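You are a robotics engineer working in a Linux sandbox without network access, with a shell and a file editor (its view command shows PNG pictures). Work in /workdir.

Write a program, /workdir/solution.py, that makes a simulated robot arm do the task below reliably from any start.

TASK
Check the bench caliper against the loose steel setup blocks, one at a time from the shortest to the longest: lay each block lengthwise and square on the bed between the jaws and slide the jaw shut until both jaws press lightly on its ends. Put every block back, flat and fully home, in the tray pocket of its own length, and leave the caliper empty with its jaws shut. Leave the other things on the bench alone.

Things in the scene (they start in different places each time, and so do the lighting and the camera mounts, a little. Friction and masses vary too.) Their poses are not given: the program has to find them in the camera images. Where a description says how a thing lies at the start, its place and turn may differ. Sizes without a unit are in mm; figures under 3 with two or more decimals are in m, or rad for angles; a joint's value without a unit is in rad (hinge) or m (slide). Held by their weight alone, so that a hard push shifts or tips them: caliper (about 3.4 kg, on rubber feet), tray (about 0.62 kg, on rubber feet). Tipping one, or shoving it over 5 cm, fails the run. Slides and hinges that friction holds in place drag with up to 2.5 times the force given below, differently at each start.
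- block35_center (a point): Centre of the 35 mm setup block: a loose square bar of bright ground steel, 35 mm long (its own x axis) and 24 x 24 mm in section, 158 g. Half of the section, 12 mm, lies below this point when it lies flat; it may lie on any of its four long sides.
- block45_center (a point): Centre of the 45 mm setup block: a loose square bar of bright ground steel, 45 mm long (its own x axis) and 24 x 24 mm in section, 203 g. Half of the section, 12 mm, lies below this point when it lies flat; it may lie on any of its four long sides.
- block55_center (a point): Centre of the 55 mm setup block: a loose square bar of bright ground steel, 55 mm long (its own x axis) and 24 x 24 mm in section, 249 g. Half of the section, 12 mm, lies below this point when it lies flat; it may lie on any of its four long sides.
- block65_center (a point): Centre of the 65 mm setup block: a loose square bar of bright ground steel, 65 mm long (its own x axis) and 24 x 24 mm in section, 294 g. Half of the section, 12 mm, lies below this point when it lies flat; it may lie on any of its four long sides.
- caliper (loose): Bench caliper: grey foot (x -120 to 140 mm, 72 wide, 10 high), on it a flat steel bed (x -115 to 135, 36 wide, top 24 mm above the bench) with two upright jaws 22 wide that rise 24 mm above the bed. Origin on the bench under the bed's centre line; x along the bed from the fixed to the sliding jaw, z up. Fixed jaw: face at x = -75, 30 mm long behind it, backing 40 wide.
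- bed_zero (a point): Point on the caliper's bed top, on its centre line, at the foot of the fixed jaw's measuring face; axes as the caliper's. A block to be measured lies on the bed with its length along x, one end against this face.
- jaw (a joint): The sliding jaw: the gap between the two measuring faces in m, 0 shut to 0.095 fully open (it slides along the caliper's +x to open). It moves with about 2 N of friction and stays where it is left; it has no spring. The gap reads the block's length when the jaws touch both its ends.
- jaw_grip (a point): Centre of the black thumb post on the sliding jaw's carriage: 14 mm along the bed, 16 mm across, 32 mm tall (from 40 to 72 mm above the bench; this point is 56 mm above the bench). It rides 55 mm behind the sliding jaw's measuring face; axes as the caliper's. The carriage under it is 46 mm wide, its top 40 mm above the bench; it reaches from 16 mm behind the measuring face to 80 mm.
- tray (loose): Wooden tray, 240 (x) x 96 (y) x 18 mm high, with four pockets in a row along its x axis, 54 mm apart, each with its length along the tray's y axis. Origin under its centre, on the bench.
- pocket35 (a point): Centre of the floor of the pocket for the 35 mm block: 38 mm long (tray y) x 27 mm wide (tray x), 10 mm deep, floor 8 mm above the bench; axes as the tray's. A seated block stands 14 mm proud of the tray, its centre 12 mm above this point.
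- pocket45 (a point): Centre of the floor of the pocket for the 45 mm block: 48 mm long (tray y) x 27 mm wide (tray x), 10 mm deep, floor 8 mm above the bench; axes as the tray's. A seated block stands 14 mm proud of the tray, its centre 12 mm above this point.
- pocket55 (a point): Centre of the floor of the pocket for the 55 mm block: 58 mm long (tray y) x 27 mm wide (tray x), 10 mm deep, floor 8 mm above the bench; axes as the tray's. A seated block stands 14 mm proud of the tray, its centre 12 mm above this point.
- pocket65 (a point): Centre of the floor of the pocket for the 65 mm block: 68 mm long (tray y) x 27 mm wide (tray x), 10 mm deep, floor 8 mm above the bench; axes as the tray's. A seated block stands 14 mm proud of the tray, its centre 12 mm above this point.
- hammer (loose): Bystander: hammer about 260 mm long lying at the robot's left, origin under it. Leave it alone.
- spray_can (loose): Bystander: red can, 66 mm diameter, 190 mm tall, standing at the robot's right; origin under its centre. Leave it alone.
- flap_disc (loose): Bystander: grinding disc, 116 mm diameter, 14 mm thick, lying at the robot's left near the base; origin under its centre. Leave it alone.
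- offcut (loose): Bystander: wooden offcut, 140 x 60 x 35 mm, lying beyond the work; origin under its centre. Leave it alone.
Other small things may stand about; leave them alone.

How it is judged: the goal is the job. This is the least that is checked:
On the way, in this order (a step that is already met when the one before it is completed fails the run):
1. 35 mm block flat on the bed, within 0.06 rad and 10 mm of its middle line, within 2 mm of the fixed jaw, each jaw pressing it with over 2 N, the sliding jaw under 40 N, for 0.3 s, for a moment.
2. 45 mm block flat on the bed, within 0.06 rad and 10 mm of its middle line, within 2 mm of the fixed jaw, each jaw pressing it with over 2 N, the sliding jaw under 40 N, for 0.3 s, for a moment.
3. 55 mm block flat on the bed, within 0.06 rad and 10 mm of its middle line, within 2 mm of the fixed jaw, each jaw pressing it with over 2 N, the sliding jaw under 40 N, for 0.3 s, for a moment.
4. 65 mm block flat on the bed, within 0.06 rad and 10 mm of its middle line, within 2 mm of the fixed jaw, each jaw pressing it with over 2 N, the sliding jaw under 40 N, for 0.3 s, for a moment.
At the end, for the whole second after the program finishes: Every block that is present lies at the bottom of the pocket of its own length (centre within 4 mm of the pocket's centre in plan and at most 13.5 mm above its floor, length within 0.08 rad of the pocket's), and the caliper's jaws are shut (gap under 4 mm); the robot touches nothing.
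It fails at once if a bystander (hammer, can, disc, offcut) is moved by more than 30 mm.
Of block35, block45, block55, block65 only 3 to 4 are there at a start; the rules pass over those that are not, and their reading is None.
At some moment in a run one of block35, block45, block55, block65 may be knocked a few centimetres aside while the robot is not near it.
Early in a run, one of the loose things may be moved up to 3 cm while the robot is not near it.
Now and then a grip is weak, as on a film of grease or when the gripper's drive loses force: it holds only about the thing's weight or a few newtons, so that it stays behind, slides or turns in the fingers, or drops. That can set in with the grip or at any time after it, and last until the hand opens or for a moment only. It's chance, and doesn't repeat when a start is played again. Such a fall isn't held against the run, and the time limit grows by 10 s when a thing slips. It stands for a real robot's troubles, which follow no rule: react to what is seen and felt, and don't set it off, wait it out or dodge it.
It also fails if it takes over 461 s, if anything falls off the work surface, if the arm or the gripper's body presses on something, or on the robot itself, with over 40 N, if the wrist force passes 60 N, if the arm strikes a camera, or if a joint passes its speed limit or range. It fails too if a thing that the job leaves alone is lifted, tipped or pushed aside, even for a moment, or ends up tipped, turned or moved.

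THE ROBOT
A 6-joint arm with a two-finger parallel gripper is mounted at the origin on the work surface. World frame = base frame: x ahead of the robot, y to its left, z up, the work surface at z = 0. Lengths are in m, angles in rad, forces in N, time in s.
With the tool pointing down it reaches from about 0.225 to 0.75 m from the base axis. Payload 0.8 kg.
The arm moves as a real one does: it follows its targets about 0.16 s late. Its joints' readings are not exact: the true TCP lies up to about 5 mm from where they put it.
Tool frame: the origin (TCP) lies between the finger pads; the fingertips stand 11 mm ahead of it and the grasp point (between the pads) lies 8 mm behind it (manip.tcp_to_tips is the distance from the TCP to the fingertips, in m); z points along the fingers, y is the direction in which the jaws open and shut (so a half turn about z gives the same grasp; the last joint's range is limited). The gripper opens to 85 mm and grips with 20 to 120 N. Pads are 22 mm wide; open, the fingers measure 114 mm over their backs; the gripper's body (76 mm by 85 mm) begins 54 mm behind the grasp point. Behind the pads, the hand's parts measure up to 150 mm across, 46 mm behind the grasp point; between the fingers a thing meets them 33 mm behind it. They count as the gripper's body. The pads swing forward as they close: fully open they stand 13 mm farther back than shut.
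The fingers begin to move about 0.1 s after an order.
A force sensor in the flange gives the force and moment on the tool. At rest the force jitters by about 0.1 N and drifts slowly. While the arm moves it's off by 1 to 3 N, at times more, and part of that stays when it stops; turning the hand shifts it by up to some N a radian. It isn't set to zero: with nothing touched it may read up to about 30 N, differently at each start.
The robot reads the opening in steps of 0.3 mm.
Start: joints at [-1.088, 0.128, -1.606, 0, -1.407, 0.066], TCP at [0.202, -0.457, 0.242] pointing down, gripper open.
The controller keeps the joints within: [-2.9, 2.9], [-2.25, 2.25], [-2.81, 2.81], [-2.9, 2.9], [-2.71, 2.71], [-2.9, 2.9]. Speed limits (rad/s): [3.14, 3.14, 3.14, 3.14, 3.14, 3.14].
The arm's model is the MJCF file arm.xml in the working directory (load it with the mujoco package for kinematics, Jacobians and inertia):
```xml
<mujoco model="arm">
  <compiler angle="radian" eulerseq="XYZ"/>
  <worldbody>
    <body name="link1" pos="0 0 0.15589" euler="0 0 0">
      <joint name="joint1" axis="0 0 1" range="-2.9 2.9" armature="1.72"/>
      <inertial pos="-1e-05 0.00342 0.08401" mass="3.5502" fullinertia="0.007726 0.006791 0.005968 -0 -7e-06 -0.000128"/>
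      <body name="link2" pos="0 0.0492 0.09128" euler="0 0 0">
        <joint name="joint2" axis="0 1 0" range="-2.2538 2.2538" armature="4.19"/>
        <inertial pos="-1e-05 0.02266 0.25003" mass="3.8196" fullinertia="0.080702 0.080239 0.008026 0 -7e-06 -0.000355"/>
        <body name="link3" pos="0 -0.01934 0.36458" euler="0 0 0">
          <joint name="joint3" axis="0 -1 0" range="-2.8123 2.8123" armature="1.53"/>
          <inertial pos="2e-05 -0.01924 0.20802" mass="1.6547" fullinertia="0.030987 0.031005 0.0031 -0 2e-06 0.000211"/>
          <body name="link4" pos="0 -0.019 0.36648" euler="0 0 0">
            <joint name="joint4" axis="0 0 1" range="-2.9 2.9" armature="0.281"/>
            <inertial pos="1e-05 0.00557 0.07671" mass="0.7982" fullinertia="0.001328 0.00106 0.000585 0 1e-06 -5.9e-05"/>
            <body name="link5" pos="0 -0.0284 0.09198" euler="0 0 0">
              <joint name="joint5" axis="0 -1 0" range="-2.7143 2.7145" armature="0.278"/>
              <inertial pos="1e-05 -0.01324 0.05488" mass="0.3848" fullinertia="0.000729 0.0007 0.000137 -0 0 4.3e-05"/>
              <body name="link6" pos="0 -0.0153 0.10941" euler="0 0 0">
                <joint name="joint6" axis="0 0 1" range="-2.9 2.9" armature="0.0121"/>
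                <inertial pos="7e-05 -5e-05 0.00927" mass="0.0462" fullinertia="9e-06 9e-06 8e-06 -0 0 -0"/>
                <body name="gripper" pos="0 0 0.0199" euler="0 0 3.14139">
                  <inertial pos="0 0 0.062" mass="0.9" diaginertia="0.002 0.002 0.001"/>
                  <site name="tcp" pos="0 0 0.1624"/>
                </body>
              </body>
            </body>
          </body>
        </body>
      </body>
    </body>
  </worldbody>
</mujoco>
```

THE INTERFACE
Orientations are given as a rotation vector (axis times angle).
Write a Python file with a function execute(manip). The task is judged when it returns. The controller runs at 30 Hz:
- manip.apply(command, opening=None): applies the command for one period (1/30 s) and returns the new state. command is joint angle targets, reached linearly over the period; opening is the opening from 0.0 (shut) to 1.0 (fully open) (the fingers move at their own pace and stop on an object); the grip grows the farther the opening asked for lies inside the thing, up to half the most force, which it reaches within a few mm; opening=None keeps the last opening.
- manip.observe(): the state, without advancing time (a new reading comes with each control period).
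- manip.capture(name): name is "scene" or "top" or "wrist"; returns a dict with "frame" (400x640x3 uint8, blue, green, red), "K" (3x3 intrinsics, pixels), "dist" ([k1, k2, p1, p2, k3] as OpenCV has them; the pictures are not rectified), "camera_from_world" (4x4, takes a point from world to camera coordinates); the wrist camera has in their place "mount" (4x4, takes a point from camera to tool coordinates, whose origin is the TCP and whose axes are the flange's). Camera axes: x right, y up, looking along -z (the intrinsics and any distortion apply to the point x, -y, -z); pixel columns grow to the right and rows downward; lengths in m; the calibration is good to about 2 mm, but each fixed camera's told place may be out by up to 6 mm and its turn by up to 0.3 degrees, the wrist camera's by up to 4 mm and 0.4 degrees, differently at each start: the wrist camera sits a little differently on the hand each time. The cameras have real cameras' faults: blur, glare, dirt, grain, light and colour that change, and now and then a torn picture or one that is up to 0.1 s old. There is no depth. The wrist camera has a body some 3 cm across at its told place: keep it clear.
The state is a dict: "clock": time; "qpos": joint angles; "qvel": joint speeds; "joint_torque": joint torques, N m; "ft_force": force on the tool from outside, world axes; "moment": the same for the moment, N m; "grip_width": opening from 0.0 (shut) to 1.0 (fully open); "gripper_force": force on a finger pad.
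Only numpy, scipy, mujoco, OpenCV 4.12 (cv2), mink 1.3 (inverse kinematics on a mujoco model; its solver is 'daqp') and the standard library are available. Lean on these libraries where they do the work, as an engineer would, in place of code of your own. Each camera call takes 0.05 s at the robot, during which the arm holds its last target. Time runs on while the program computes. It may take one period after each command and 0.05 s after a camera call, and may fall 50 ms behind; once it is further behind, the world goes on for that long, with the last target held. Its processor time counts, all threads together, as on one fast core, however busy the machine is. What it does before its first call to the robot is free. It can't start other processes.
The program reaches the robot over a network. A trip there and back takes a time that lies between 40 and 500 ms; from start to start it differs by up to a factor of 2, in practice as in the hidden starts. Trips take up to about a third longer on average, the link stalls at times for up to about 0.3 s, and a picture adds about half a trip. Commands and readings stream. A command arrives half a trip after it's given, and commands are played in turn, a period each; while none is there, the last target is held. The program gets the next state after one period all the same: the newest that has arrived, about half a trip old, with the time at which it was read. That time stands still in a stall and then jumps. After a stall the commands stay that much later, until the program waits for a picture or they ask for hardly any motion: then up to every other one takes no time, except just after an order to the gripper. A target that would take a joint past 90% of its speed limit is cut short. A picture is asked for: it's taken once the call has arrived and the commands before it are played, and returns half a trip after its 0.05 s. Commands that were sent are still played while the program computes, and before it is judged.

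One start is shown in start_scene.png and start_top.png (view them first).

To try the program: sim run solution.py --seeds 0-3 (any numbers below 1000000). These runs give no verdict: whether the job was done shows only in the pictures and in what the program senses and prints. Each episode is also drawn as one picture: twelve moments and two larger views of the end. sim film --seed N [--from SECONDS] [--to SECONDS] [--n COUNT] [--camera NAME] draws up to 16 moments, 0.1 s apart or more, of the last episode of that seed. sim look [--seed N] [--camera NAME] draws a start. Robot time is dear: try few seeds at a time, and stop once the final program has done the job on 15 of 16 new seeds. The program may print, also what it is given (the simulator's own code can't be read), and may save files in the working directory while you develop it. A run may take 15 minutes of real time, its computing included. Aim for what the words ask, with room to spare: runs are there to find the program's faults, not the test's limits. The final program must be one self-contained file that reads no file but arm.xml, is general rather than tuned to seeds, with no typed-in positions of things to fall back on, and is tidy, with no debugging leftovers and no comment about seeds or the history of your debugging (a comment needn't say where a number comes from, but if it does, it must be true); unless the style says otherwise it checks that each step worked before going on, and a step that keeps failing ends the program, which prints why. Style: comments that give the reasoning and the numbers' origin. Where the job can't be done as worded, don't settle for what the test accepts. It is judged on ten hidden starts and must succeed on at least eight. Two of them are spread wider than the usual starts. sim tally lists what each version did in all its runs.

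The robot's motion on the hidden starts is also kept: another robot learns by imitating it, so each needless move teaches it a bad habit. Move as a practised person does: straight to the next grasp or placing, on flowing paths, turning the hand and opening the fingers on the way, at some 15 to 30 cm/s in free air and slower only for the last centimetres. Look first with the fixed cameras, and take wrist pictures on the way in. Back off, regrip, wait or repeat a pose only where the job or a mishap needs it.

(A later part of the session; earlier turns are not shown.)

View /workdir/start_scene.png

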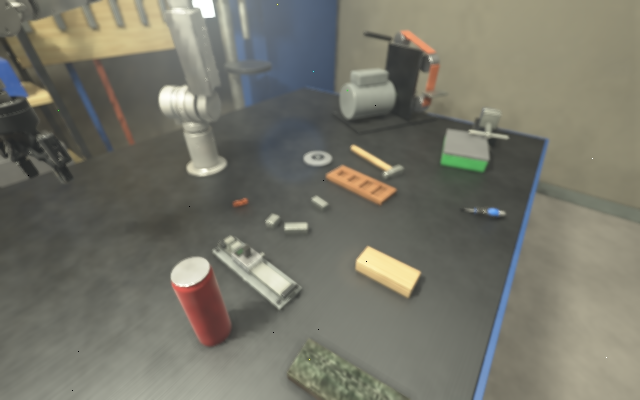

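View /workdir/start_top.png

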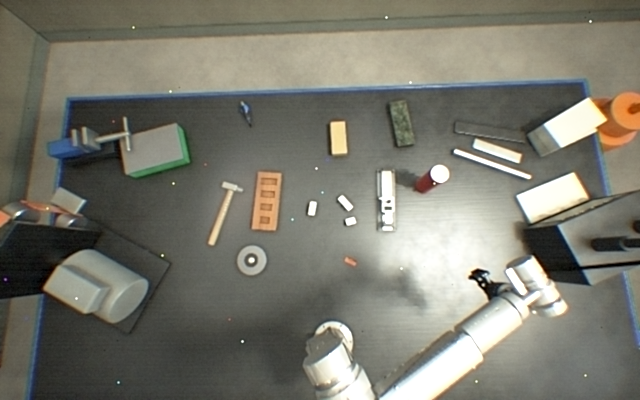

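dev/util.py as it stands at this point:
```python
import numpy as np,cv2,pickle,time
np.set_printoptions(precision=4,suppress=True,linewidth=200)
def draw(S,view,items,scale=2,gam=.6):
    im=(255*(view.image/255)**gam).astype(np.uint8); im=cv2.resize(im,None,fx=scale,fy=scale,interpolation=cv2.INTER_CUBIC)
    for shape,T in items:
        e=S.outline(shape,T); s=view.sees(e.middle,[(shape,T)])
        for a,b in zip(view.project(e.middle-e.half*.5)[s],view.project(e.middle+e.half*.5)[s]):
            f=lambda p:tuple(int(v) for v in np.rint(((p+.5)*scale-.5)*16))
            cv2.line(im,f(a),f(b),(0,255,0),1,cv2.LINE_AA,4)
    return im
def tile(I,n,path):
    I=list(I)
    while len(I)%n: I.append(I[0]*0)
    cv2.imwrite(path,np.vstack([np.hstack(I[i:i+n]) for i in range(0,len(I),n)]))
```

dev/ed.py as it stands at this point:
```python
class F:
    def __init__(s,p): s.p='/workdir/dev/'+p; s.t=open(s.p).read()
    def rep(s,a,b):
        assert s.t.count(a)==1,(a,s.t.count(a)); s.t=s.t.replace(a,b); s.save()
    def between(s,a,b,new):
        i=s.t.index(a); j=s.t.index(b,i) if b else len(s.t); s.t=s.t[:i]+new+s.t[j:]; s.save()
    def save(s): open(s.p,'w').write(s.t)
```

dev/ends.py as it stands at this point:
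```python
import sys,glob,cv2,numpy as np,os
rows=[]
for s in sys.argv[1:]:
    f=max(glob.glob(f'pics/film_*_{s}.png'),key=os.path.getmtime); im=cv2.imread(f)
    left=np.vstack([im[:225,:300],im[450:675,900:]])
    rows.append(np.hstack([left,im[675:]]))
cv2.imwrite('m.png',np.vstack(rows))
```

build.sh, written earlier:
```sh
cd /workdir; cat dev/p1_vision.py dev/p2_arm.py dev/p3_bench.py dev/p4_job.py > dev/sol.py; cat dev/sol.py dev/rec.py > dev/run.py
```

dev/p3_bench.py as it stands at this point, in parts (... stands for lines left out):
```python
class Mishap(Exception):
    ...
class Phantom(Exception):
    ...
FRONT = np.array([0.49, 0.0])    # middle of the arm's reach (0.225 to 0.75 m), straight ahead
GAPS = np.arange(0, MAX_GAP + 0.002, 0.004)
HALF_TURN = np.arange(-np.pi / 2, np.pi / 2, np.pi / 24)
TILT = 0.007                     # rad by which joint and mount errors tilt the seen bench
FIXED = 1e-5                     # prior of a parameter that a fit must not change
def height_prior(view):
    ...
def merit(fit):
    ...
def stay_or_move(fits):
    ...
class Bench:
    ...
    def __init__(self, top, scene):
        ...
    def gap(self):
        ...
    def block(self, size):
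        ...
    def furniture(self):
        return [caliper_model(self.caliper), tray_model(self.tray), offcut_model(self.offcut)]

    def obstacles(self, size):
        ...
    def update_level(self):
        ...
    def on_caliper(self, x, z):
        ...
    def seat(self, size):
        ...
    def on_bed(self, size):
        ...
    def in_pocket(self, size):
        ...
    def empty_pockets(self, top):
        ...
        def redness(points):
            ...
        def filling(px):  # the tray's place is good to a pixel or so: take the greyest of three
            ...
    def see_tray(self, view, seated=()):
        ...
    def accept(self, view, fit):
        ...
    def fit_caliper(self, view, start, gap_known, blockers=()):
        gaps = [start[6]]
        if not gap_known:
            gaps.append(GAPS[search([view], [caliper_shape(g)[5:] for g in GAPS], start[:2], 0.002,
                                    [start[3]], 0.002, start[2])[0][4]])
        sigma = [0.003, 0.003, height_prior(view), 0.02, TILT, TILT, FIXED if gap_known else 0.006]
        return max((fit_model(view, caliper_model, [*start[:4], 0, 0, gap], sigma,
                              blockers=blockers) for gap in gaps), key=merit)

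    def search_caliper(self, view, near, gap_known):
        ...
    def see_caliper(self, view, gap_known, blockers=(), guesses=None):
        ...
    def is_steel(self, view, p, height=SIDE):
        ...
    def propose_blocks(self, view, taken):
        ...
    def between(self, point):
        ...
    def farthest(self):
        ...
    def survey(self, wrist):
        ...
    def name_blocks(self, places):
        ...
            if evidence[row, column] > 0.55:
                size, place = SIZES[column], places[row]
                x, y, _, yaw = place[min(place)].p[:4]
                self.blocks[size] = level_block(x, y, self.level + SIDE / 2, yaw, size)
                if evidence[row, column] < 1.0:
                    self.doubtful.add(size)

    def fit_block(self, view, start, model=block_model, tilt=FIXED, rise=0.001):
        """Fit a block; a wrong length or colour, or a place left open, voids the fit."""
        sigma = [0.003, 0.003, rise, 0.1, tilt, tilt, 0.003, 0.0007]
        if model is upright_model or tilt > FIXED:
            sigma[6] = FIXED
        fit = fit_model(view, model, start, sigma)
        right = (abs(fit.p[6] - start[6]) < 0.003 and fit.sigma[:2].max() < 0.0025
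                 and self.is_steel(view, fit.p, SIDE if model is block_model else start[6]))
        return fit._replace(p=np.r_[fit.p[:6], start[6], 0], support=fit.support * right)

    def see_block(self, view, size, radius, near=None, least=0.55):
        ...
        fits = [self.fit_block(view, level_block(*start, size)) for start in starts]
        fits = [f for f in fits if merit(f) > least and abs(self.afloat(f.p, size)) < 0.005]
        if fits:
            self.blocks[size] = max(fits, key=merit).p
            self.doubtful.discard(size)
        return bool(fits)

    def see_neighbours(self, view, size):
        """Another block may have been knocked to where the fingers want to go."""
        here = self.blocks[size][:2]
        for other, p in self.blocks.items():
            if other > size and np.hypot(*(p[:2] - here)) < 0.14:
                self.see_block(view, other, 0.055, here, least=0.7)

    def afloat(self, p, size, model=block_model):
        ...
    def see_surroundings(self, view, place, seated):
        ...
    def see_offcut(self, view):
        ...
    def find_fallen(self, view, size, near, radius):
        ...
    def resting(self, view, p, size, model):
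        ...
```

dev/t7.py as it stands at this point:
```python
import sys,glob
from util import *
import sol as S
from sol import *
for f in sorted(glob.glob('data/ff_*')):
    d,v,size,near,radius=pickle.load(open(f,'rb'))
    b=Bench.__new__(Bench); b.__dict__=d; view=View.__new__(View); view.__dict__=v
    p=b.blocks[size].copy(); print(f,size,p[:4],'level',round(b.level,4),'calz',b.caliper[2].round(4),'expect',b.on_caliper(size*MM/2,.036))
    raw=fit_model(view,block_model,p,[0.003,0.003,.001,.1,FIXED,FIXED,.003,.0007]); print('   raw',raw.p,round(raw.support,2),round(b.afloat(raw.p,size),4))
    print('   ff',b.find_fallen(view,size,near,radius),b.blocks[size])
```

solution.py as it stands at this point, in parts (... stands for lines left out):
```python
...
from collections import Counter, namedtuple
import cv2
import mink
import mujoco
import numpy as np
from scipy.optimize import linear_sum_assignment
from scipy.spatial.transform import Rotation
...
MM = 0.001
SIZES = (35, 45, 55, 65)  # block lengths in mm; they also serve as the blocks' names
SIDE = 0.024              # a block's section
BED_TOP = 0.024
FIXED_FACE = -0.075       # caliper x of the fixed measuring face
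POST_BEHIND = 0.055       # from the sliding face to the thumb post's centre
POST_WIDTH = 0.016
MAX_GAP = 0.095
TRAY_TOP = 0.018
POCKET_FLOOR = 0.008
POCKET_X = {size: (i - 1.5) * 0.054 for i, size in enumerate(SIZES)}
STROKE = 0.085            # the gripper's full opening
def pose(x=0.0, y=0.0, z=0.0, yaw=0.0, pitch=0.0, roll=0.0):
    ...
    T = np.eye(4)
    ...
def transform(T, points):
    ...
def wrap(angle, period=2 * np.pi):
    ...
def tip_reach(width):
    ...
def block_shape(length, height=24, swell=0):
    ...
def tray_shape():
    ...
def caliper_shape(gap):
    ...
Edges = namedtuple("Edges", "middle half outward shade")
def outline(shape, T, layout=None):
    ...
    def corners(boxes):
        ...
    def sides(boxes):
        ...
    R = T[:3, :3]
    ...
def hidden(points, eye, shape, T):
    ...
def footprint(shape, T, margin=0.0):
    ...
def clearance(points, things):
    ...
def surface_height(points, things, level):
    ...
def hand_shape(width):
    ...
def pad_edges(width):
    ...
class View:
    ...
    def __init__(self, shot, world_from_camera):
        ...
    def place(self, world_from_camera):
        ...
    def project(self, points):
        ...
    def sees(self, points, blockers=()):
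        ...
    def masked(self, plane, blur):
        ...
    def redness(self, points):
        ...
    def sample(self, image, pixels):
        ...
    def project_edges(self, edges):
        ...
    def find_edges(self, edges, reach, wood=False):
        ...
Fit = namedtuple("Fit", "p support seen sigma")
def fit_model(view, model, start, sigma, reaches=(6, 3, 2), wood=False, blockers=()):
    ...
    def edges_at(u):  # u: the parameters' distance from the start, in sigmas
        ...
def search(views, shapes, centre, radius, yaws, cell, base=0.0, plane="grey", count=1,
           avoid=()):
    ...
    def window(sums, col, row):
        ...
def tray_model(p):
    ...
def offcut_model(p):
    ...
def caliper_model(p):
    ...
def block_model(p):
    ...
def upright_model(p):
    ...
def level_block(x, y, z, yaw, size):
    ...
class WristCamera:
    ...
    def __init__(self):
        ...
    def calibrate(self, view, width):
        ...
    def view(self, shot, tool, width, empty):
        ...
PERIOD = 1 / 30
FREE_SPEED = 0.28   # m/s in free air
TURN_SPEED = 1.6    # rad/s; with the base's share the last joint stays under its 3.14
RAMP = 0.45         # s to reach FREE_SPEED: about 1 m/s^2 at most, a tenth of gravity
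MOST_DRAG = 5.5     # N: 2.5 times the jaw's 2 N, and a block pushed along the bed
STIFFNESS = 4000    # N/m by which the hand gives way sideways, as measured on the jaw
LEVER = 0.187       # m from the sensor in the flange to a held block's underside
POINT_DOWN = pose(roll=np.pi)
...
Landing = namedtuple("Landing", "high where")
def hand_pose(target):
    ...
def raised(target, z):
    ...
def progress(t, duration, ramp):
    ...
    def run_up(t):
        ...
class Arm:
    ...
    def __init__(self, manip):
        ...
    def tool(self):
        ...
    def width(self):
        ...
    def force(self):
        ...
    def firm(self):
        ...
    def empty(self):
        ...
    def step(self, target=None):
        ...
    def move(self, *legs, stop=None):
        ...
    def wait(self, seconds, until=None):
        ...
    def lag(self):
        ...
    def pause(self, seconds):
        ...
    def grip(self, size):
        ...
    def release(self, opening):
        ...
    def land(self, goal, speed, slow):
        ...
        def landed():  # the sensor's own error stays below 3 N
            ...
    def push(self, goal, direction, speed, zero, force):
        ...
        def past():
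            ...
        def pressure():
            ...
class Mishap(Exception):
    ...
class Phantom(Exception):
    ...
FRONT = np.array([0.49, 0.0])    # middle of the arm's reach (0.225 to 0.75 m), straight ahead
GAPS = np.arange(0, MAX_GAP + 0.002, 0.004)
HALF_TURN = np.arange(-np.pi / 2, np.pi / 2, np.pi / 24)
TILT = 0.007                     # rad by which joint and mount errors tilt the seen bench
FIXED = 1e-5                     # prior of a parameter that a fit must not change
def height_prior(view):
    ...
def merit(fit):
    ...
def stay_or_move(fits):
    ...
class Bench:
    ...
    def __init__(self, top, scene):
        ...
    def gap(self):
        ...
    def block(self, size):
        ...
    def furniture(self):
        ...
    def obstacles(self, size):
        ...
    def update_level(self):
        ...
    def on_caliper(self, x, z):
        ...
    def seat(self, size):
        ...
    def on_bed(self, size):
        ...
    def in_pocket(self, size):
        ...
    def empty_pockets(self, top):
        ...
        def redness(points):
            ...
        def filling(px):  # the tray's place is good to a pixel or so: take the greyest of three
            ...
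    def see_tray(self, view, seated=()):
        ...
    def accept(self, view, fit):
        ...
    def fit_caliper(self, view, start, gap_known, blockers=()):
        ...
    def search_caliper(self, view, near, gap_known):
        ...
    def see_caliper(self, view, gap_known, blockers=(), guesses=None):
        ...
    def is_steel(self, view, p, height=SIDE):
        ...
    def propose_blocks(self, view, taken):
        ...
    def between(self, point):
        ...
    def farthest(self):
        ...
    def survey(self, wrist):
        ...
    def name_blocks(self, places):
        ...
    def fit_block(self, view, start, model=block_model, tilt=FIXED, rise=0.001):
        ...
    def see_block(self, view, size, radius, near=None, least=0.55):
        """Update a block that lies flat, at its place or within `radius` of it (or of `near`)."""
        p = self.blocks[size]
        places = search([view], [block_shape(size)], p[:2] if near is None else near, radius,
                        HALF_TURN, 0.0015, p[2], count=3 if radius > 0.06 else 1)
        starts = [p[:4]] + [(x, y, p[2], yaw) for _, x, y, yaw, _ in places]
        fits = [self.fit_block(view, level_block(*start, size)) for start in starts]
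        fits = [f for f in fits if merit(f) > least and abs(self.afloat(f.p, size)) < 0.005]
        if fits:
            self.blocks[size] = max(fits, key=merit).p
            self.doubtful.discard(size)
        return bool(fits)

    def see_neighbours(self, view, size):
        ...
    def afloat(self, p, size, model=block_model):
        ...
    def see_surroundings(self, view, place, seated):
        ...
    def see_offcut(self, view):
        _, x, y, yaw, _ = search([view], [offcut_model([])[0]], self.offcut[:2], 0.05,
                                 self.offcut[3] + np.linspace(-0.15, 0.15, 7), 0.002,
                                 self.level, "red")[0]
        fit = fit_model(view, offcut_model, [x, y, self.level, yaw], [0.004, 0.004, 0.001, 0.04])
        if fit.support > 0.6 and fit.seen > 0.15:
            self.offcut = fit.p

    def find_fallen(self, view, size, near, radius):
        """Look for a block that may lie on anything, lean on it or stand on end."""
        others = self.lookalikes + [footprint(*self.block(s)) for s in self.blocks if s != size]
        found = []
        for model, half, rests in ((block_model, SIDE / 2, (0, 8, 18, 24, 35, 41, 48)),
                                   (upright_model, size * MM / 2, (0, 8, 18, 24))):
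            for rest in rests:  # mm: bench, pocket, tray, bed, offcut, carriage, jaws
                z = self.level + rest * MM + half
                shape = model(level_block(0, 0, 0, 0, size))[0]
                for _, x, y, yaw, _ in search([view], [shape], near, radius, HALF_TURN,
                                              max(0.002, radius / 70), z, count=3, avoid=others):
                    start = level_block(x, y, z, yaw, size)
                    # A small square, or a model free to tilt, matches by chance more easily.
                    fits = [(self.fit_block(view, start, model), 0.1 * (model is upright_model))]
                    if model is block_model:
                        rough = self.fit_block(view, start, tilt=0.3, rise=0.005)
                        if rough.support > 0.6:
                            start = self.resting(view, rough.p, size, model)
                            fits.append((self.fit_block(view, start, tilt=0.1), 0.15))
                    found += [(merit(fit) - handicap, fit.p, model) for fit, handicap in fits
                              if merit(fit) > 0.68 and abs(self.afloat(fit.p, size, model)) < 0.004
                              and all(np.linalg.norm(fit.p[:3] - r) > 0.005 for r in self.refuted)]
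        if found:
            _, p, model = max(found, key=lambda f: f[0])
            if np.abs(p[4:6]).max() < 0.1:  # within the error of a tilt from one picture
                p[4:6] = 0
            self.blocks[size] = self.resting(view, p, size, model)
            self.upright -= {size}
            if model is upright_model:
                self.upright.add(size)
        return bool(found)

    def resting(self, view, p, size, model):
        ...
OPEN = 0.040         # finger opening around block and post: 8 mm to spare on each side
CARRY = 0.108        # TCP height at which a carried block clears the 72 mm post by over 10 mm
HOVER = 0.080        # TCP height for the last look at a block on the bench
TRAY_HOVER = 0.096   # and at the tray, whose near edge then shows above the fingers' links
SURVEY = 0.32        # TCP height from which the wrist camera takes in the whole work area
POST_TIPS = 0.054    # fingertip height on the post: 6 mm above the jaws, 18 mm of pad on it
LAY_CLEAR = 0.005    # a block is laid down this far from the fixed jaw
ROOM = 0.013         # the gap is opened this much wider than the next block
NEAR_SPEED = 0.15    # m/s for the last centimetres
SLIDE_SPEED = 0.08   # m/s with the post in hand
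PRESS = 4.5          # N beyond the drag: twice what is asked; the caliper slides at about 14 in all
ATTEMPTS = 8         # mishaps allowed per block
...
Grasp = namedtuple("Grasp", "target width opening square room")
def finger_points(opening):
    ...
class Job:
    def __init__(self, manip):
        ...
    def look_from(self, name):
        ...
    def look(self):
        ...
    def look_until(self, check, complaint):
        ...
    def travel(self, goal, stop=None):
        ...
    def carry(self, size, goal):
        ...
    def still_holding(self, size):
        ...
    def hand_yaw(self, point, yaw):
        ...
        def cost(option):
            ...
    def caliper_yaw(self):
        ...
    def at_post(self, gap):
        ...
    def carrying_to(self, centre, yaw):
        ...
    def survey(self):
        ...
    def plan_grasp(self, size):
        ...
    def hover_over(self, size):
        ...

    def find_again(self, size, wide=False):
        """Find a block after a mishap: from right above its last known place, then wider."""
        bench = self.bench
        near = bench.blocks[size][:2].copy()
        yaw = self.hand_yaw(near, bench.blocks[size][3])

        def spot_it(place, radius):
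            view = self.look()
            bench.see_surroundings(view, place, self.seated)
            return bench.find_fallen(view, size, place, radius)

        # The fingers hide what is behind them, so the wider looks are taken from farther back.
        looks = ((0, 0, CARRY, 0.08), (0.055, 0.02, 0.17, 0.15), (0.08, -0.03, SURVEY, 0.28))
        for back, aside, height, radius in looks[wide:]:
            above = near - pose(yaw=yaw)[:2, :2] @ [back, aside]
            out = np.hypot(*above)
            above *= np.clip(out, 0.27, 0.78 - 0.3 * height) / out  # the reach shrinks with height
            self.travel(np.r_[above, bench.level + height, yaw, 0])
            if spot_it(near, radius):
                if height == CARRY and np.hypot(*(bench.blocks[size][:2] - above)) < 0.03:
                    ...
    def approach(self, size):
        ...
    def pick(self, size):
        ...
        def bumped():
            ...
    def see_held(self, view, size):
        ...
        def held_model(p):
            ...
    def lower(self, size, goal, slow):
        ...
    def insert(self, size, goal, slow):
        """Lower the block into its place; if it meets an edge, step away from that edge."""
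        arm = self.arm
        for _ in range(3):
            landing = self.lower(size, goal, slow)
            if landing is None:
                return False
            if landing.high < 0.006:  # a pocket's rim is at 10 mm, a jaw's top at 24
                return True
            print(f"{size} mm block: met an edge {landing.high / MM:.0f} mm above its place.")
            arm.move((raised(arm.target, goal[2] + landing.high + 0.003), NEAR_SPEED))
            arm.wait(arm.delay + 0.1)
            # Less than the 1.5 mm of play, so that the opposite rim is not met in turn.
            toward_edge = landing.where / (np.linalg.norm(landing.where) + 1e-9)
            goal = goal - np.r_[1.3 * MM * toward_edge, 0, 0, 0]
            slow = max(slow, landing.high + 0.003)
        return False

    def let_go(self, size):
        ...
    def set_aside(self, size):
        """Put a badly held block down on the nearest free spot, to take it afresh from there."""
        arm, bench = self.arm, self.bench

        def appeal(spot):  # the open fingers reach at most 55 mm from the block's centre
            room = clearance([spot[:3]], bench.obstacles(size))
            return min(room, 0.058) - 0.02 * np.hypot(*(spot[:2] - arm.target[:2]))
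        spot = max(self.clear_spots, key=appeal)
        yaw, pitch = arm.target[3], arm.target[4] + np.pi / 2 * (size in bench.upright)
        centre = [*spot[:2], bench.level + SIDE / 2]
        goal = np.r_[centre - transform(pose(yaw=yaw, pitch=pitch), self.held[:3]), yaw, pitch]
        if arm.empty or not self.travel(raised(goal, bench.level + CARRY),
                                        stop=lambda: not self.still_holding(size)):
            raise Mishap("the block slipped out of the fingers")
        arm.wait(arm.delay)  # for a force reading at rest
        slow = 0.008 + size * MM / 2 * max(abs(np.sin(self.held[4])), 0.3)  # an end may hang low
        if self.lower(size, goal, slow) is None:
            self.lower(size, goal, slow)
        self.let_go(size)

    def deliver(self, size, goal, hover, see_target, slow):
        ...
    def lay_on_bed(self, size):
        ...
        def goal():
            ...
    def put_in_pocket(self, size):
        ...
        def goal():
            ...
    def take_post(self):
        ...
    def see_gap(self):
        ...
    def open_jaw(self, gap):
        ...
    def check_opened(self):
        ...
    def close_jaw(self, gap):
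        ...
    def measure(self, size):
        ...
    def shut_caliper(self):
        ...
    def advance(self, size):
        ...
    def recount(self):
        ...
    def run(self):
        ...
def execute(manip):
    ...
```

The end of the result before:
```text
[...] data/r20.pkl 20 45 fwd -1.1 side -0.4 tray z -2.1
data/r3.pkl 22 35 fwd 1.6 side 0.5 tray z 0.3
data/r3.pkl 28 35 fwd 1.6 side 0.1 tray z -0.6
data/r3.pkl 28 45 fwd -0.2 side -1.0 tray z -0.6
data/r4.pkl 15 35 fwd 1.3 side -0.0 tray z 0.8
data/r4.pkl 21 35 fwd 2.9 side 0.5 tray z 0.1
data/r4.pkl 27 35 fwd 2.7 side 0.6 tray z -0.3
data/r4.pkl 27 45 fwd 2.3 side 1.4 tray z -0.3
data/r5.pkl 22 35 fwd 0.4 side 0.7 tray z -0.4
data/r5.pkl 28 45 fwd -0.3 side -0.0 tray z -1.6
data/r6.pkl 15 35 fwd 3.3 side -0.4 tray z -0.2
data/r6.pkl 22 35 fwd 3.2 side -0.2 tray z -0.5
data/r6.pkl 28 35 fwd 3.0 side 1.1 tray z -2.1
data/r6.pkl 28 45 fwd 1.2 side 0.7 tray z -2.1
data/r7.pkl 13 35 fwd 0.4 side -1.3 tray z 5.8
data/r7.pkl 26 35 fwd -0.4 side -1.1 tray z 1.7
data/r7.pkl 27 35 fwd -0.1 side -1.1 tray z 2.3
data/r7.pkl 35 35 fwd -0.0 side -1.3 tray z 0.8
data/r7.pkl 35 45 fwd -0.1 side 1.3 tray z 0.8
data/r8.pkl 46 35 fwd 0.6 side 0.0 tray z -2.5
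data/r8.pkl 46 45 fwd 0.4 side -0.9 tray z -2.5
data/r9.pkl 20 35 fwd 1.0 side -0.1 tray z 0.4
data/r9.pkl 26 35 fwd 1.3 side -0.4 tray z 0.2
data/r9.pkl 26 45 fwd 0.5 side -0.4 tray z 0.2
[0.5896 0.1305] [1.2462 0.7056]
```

```bash
cd /workdir && cat > dev/t9.py <<'P'
import sys,glob
from util import *
from sol import *
R=[]
for f in sorted(glob.glob('data/r[0-9]*.pkl')):
    try: caps,log,notes=pickle.load(open(f,'rb'))
    except Exception: continue
    for i in sorted({n['cap'] for n in notes if n['name']=='block_model'}):
        n=[n for n in notes if n['cap']==i and n['name']=='block_model'][0]
        if n['eye'][2]-n['start'][2]>.15: continue
        v=View(caps[i],np.eye(4)); v.P,v.eye,v.blockers=n['P'],n['eye'],n['blockers'][:1]
        a=fit_model(v,block_model,n['start'],[.003,.003,.001,.1,FIXED,FIXED,.003,.0007])
        b=fit_model(v,block_model,n['start'],[.003,.003,.001,.1,FIXED,FIXED,FIXED,.0007])
        d=transform(np.linalg.inv(pose(*a.p[:6])),b.p[:3])*1e3
        R.append([a.support,b.support,*d,a.p[3]-b.p[3]])
        if abs(a.p[6]-b.p[6])>.0015 or b.support<.75 or abs(d).max()>.8: print(f,i,round((a.p[6]-b.p[6])*1e3,1),np.round(R[-1],2),(transform(np.linalg.inv(pose(*n['start'][:6])),b.p[:3])*1e3).round(1))
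print(len(R),np.mean(R,0),np.std(R,0),np.min(R,0))
P
python dev/t9.py
```

```text
Traceback (most recent call last):
  File "/workdir/dev/t9.py", line 12, in <module>
    a=fit_model(v,block_model,n['start'],[.003,.003,.001,.1,FIXED,FIXED,.003,.0007])
  File "/workdir/dev/sol.py", line 299, in fit_model
    layout, T = model(start)
                ~~~~~^^^^^^^
  File "/workdir/dev/sol.py", line 414, in block_model
    return block_shape(p[6] / MM, swell=p[7] / MM), pose(*p[:6])
                                        ~^^^
IndexError: index 7 is out of bounds for axis 0 with size 7
```

```bash
cd /workdir && sed -i "s/if n\['eye'\]\[2\]-n/if len(n['start'])<8 or n['eye'][2]-n/" dev/t9.py && python dev/t9.py
```

```text
data/r100.pkl 8 -2.1 [ 0.9   0.81 -0.9  -0.11 -0.11 -0.02] [-0.6  0.6  0. ]
data/r100.pkl 15 -1.5 [ 0.9   0.96 -0.22 -0.75 -0.4   0.  ] [-0.1 -0.  -0.4]
data/r100.pkl 16 -2.3 [ 0.91  0.84 -1.15  0.04 -0.29 -0.  ] [-1.2  0.7 -0.2]
data/r100.pkl 22 -1.9 [ 0.91  0.81 -0.91 -0.01  0.08  0.  ] [-0.4  0.9  0.1]
data/r100.pkl 23 -2.6 [ 0.89  0.81 -1.29  0.01 -0.12 -0.  ] [-1.2  0.8  0. ]
data/r100.pkl 31 -1.9 [ 0.92  0.84 -0.88  0.01  0.05  0.  ] [-0.6  0.9  0. ]
data/r100.pkl 32 -2.7 [ 0.85  0.83 -1.35  0.11 -0.37  0.01] [-1.   0.8 -0.3]
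data/r101.pkl 6 -1.6 [ 0.84  0.73  0.5   0.12 -0.12  0.01] [ 1.6  0.4 -0. ]
data/r101.pkl 12 -2.0 [ 0.87  0.83 -0.44  0.8  -0.94 -0.  ] [-0.6  0.4 -0.9]
data/r101.pkl 19 -1.8 [ 0.9   0.84 -0.53  0.78 -0.94 -0.  ] [ 0.2  0.3 -1. ]
data/r12.pkl 14 -1.6 [ 0.86  0.89 -0.45  0.81 -0.7  -0.  ] [ 0.6  0.5 -0.7]
data/r12.pkl 21 -1.9 [ 0.88  0.86 -0.6   0.83 -1.06  0.  ] [ 0.2  1.  -1.2]
data/r12.pkl 26 -1.9 [ 0.88  0.85 -0.82  0.74 -1.22  0.  ] [-0.6  0.1 -1.3]
data/r2.pkl 5 -0.8 [ 0.73  0.72  0.02  0.04 -0.23  0.01] [-2.5 -0.6 -0. ]
data/r3.pkl 20 1.7 [ 0.91  0.81  0.31 -0.13  0.79  0.01] [-2.2  0.7  0.7]
data/r3.pkl 26 1.7 [0.87 0.82 0.52 0.   0.11 0.  ] [-1.8  0.7 -0.1]
data/r3.pkl 29 1.7 [ 0.98  0.92  0.8   0.01 -0.02  0.  ] [ 1.1  0.9 -0.4]
data/r4.pkl 26 6.5 [ 0.88  0.86  3.07  0.02 -0.36 -0.  ] [ 2.  -0.1 -0.6]
data/r5.pkl 7 -2.0 [ 0.9   0.77 -0.65 -0.05 -0.21  0.03] [-0.6 -0.7 -0. ]
data/r5.pkl 13 -2.1 [ 0.86  0.77 -0.22  0.86 -0.54  0.02] [-0.   0.  -0.4]
data/r5.pkl 14 -2.6 [ 0.85  0.86 -0.65  1.15 -1.17 -0.  ] [ 1.4  0.3 -1.2]
data/r5.pkl 19 -2.0 [ 0.94  0.84 -0.43  0.98 -0.77  0.01] [-0.  -0.  -0.8]
data/r5.pkl 20 -2.9 [ 0.88  0.86 -0.6   1.26 -1.18 -0.  ] [ 0.7  0.5 -1.1]
data/r5.pkl 27 -2.8 [ 0.91  0.76 -0.5  -0.05  0.04  0.  ] [ 2.  -0.7 -0.1]
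data/r7.pkl 8 2.8 [ 0.97  0.89  1.33 -0.03  0.07  0.  ] [ 1.2  1.3 -0.4]
data/r7.pkl 34 2.8 [ 0.98  0.97  1.45 -0.03  0.19 -0.  ] [ 1.2  0.9 -0.3]
data/r9.pkl 5 -0.1 [ 0.74  0.74  0.03  0.01 -0.03 -0.  ] [ 0.4  0.5 -0.4]
data/r9.pkl 18 -2.0 [ 0.73  0.73 -0.51  0.3  -0.73  0.04] [-0.2 -0.5 -0.7]
data/r9.pkl 19 -1.8 [ 0.68  0.62  0.35  0.3  -0.28 -0.01] [-0.2  0.2 -0.5]
data/r9.pkl 24 -2.2 [ 0.83  0.73 -0.59  0.39 -0.95  0.04] [ 0.9  0.2 -1. ]
data/r9.pkl 25 -3.1 [ 0.81  0.66 -0.77  0.85 -1.16  0.03] [-1.5  0.8 -1.1]
145 [ 0.9222  0.8994  0.0098  0.0648 -0.0483  0.0009] [0.0629 0.0746 0.4964 0.2701 0.4277 0.0069] [ 0.6753  0.6222 -1.3484 -0.7466 -1.2151 -0.0159]
```

```bash
cd /workdir/dev && python - <<'P'
from ed import F
f=F('p3_bench.py')
f.rep('''    def fit_block(self, view, start, model=block_model, tilt=FIXED, rise=0.001):
        """Fit a block; a wrong length or colour, or a place left open, voids the fit."""
''','''    def fit_block(self, view, start, model=block_model, tilt=FIXED, rise=0.001, known=False):
        """Fit a block; a wrong length or colour, or a place left open, voids the fit.

        Beside a jaw or a rim the length reads some mm wrong, so it is not held
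        against a block that is `known` to have been at `start` a moment ago.
        """
''')
f.rep('''        right = (abs(fit.p[6] - start[6]) < 0.003 and fit.sigma[:2].max() < 0.0025
''','''        right = ((known or abs(fit.p[6] - start[6]) < 0.003) and fit.sigma[:2].max() < 0.0025
''')
f.rep('''    def see_neighbours(self''','''    def confirm_block(self, view, size, least=0.55):
        """See that a block lies flat where the hand last had it."""
        p = self.blocks[size]
        fit = self.fit_block(view, level_block(*p[:4], size), rise=FIXED, known=True)
        good = merit(fit) > least and abs(self.afloat(fit.p, size)) < 0.005
        if good:
            self.blocks[size] = fit.p
        return good

    def see_neighbours(self''')
P
cd ..; sh dev/build.sh; cat > dev/t10.py <<'P'
# support of a block that is not there, on the empty bed
import sys,glob
from util import *
from sol import *
R=[]
for f in sorted(glob.glob('data/r[0-9]*.pkl')):
    try: caps,log,notes=pickle.load(open(f,'rb'))
    except Exception: continue
    cs=sorted({n['cap'] for n in notes if n['name']=='caliper_model'})
    if len(cs)<3: continue
    i=cs[-2]; n=max((n for n in notes if n['cap']==i and n['name']=='caliper_model'),key=lambda n:n['fit'][1]); c=n['fit'][0]
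    v=View(caps[i],np.eye(4)); v.P,v.eye,v.blockers=n['P'],n['eye'],n['blockers'][:1]
    out=[]
    for s in SIZES:
        p=level_block(*transform(pose(*c[:6]),[FIXED_FACE+s*MM/2,0,.036]),c[3],s)
        a=fit_model(v,block_model,p,[.003,.003,FIXED,.1,FIXED,FIXED,.003,.0007]); out.append((round(float(merit(a)),2),round(float(a.seen),2)))
    i=cs[-1]; n=max((n for n in notes if n['cap']==i and n['name']=='caliper_model'),key=lambda n:n['fit'][1]); c=n['fit'][0]
    v=View(caps[i],np.eye(4)); v.P,v.eye,v.blockers=n['P'],n['eye'],n['blockers'][:1]
    for s in SIZES:
        p=level_block(*transform(pose(*c[:6]),[.03+s*MM/2,0,.036]),c[3],s)
        a=fit_model(v,block_model,p,[.003,.003,FIXED,.1,FIXED,FIXED,.003,.0007]); out.append(round(float(merit(a)),2))
    print(f,out)
P
python dev/t10.py
```

```text
data/r1.pkl [(0.45, 0.69), (0.59, 0.72), (0.57, 0.8), (0.44, 0.79), 0.45, 0.53, 0.45, 0.45]
data/r100.pkl [(0.0, 0.0), (0.0, 0.0), (0.44, 0.2), (0.48, 0.29), 0.33, 0.34, 0.36, 0.38]
data/r101.pkl [(0.0, 0.0), (0.0, 0.0), (0.45, 0.3), (0.44, 0.38), 0.33, 0.35, 0.36, 0.44]
data/r11.pkl [(0.0, 0.0), (0.0, 0.0), (0.57, 0.2), (0.59, 0.25), 0.4, 0.39, 0.4, 0.44]
data/r12.pkl [(0.0, 0.0), (0.0, 0.0), (0.0, 0.0), (0.39, 0.33), 0.31, 0.33, 0.35, 0.38]
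data/r2.pkl [(0.0, 0.0), (0.0, 0.0), (0.24, 0.25), (0.35, 0.33), 0.34, 0.35, 0.37, 0.39]
data/r20.pkl [(0.0, 0.0), (0.0, 0.0), (0.0, 0.0), (0.47, 0.33), 0.34, 0.36, 0.38, 0.4]
data/r21.pkl [(0.0, 0.0), (0.0, 0.0), (0.0, 0.0), (0.32, 0.29), 0.52, 0.54, 0.55, 0.55]
data/r3.pkl [(0.0, 0.0), (0.0, 0.0), (0.0, 0.0), (0.3, 0.29), 0.35, 0.36, 0.36, 0.48]
data/r4.pkl [(0.0, 0.0), (0.0, 0.0), (0.0, 0.0), (0.0, 0.0), 0.44, 0.43, 0.44, 0.44]
data/r5.pkl [(0.0, 0.0), (0.0, 0.0), (0.0, 0.0), (0.44, 0.25), 0.31, 0.33, 0.34, 0.37]
data/r6.pkl [(0.0, 0.0), (0.0, 0.0), (0.0, 0.0), (0.12, 0.08), 0.4, 0.41, 0.42, 0.44]
data/r7.pkl [(0.0, 0.0), (0.0, 0.0), (0.0, 0.0), (0.29, 0.29), 0.32, 0.34, 0.37, 0.41]
data/r8.pkl [(0.0, 0.0), (0.0, 0.0), (0.0, 0.0), (0.46, 0.25), 0.35, 0.37, 0.38, 0.4]
data/r9.pkl [(0.0, 0.0), (0.0, 0.0), (0.0, 0.0), (0.37, 0.33), 0.47, 0.49, 0.49, 0.51]
```

```bash
cd /workdir/dev && python - <<'P'
from ed import F
f=F('p3_bench.py')
f.rep('''    def confirm_block(self, view, size, least=0.55):
        """See that a block lies flat where the hand last had it."""
        p = self.blocks[size]
        fit = self.fit_block(view, level_block(*p[:4], size), rise=FIXED, known=True)
        good = merit(fit) > least and abs(self.afloat(fit.p, size)) < 0.005
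        if good:
            self.blocks[size] = fit.p
        return good

''','')
f.rep('''        fits = [self.fit_block(view, level_block(*start, size)) for start in starts]
''','''        fits = [self.fit_block(view, level_block(*start, size), known=radius < 0.01)
                for start in starts]
''')
f.rep('''    def find_fallen(self, view, size, near, radius):
        """Look for a block that may lie on anything, lean on it or stand on end."""
''','''    def plausible(self, p, size, model=block_model):
        return (abs(self.afloat(p, size, model)) < 0.004
                and all(np.linalg.norm(p[:3] - place) > 0.005 for place in self.refuted))

    def stayed_behind(self, view, size):
        """Most often a block that has slipped still lies flat where the hand last had it."""
        p = self.blocks[size]
        if size in self.upright or np.abs(p[4:6]).max() > 0.01 or self.in_pocket(size):
            return False  # there the tilt is the very question
        fit = self.fit_block(view, p, rise=FIXED, known=True)
        # The bed's brush marks measured up to 0.6, a block on the bed 0.94 or more.
        good = merit(fit) > 0.88 and self.plausible(fit.p, size)
        if good:
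            self.blocks[size] = fit.p
        return good

    def find_fallen(self, view, size, near, radius):
        """Look for a block that may lie on anything, lean on it or stand on end."""
''')
f.rep('''                              if merit(fit) > 0.68 and abs(self.afloat(fit.p, size, model)) < 0.004
                              and all(np.linalg.norm(fit.p[:3] - r) > 0.005 for r in self.refuted)]
''','''                              if merit(fit) > 0.68 and self.plausible(fit.p, size, model)]
''')
f=F('p4_job.py')
f.rep('''            return bench.find_fallen(view, size, place, radius)
''','''            return bench.stayed_behind(view, size) or bench.find_fallen(view, size, place, radius)
''')
f.rep('''            self.lower(size, goal, slow)
        self.let_go(size)
''','''            self.lower(size, goal, slow)
        self.let_go(size)
        bench.blocks[size][2] = bench.level + SIDE / 2
''')
P
cd ..; sh dev/build.sh; awk 'length>100' solution.py; python -m pyflakes solution.py; sed -i "s/print('   ff',/print('   ff',b.stayed_behind(view,size) or /" dev/t7.py; python dev/t7.py | grep -v raw
```

```text
data/ff_7713_6.pkl 65 [ 0.5254 -0.3068  0.0358 -0.1838] level -0.0002 calz 0.0006 expect [ 0.5259 -0.3069  0.0358]
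   ff True [ 0.5259 -0.3078  0.0358 -0.191   0.     -0.      0.065   0.    ]
data/ff_7849_1.pkl 35 [ 0.5106 -0.3036  0.0356 -0.1807] level -0.0005 calz 0.0006 expect [ 0.5111 -0.3039  0.0355]
   ff True [ 0.5113 -0.303   0.0356 -0.1806 -0.     -0.      0.035   0.    ]
data/ff_7849_2.pkl 35 [ 0.5819 -0.1387  0.0155 -0.2051] level -0.0003 calz 0.0006 expect [ 0.5111 -0.3039  0.0357]
   ff True [ 0.5803 -0.1392  0.0155 -0.2121 -0.     -0.      0.035   0.    ]
data/ff_7932_3.pkl 45 [ 0.5156 -0.3047  0.0358 -0.1876] level -0.0002 calz 0.0005 expect [ 0.5157 -0.3048  0.0358]
   ff True [ 0.5163 -0.304   0.0358 -0.1932 -0.     -0.      0.045   0.    ]
data/ff_7932_4.pkl 55 [ 0.5206 -0.3059  0.036  -0.1832] level -0.0002 calz 0.0005 expect [ 0.5207 -0.306   0.0358]
   ff True [ 0.5209 -0.307   0.036  -0.1954  0.     -0.      0.055   0.    ]
data/ff_7932_5.pkl 55 [ 0.5819 -0.1386  0.0166 -0.2073] level -0.0001 calz 0.0005 expect [ 0.5207 -0.306   0.0359]
fallen 0.9802629061082337 [ 0.5803 -0.1387  0.0119 -0.2117  0.      0.      0.055   0.    ] block_model
   ff True [ 0.5803 -0.1387  0.0119 -0.2117  0.      0.      0.055   0.    ]
data/ff_8214_2.pkl 55 [0.4906 0.2924 0.0342 0.0411] level -0.0014 calz -0.001 expect [0.4908 0.2915 0.0346]
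   ff True [0.491  0.2916 0.0342 0.0454 0.     0.     0.055  0.    ]
data/ff_8214_3.pkl 65 [0.4952 0.2922 0.0341 0.046 ] level -0.0015 calz -0.0008 expect [0.4956 0.2918 0.0345]
   ff True [ 0.4956  0.2917  0.0341  0.0483  0.     -0.      0.065   0.    ]
data/ff_8215_1.pkl 35 [0.481  0.2913 0.035  0.0442] level -0.0013 calz -0.0007 expect [0.4807 0.2908 0.0347]
   ff True [0.481  0.2908 0.035  0.0481 0.     0.     0.035  0.    ]
```

```bash
cd /workdir/dev && python - <<'P'
from ed import F
f=F('p4_job.py')
f.rep('''        def spot_it(place, radius):
''','''        def spot_it(place, radius, first=False):
''')
f.rep('''            return bench.stayed_behind(view, size) or bench.find_fallen(view, size, place, radius)
''','''            return ((first and bench.stayed_behind(view, size))
                    or bench.find_fallen(view, size, place, radius))
''')
f.rep('''            if spot_it(near, radius):
                if height == CARRY and np.hypot''','''            first = height == CARRY
            if spot_it(near, radius, first):
                if first and np.hypot''')
P
cd ..; sh dev/build.sh; awk 'length>100' solution.py; python -m pyflakes solution.py; md5sum solution.py; sim run solution.py --seeds 104-107 2>&1 | tee dev/final2.txt; python dev/ends.py 104 105 106 107
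```

View /workdir/m.png

```text
beb58ab06862720ef3c0459ef5e58911  solution.py
seed 104: ran (113.67 s, 0.89 s of it while the program computed)
  peaks (forces smoothed over 0.04 s; joint_speed as a share of its limit): {'wrist_N': 11.67, 'joint_speed': 0.65}
  printed:
    35 mm block: pressed between the jaws with 7.5 N.
    45 mm block: pressed between the jaws with 4.5 N.
    55 mm block: pressed between the jaws with 4.6 N.
    65 mm block: pressed between the jaws with 5.3 N.
    Checked and put away: [35, 45, 55, 65] mm. The caliper is shut.
seed 105: ran (94.28 s, 1.12 s of it while the program computed)
  peaks (forces smoothed over 0.04 s; joint_speed as a share of its limit): {'wrist_N': 13.65, 'joint_speed': 0.62}
  printed:
    35 mm block: pressed between the jaws with 6.3 N.
    45 mm block: it has been moved.
    45 mm block: pressed between the jaws with 5.3 N.
    55 mm block: pressed between the jaws with 4.7 N.
    Checked and put away: [35, 45, 55] mm. The caliper is shut.
seed 106: ran (107.5 s, 0.87 s of it while the program computed)
  peaks (forces smoothed over 0.04 s; joint_speed as a share of its limit): {'wrist_N': 13.17, 'joint_speed': 0.63}
  printed:
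    35 mm block: pressed between the jaws with 7.2 N.
    45 mm block: pressed between the jaws with 5.6 N.
    55 mm block: pressed between the jaws with 4.8 N.
    65 mm block: pressed between the jaws with 5.1 N.
    Checked and put away: [35, 45, 55, 65] mm. The caliper is shut.
seed 107: ran (87.58 s, 0.88 s of it while the program computed)
  peaks (forces smoothed over 0.04 s; joint_speed as a share of its limit): {'wrist_N': 12.1, 'joint_speed': 0.61}
  printed:
    35 mm block: pressed between the jaws with 3.4 N.
    45 mm block: pressed between the jaws with 6.0 N.
    55 mm block: pressed between the jaws with 6.0 N.
    Checked and put away: [35, 45, 55] mm. The caliper is shut.
seed 104 drawn, picture: /workdir/pics/film_33_104.png
seed 105 drawn, picture: /workdir/pics/film_33_105.png
seed 106 drawn, picture: /workdir/pics/film_33_106.png
seed 107 drawn, picture: /workdir/pics/film_33_107.png
4 run
```

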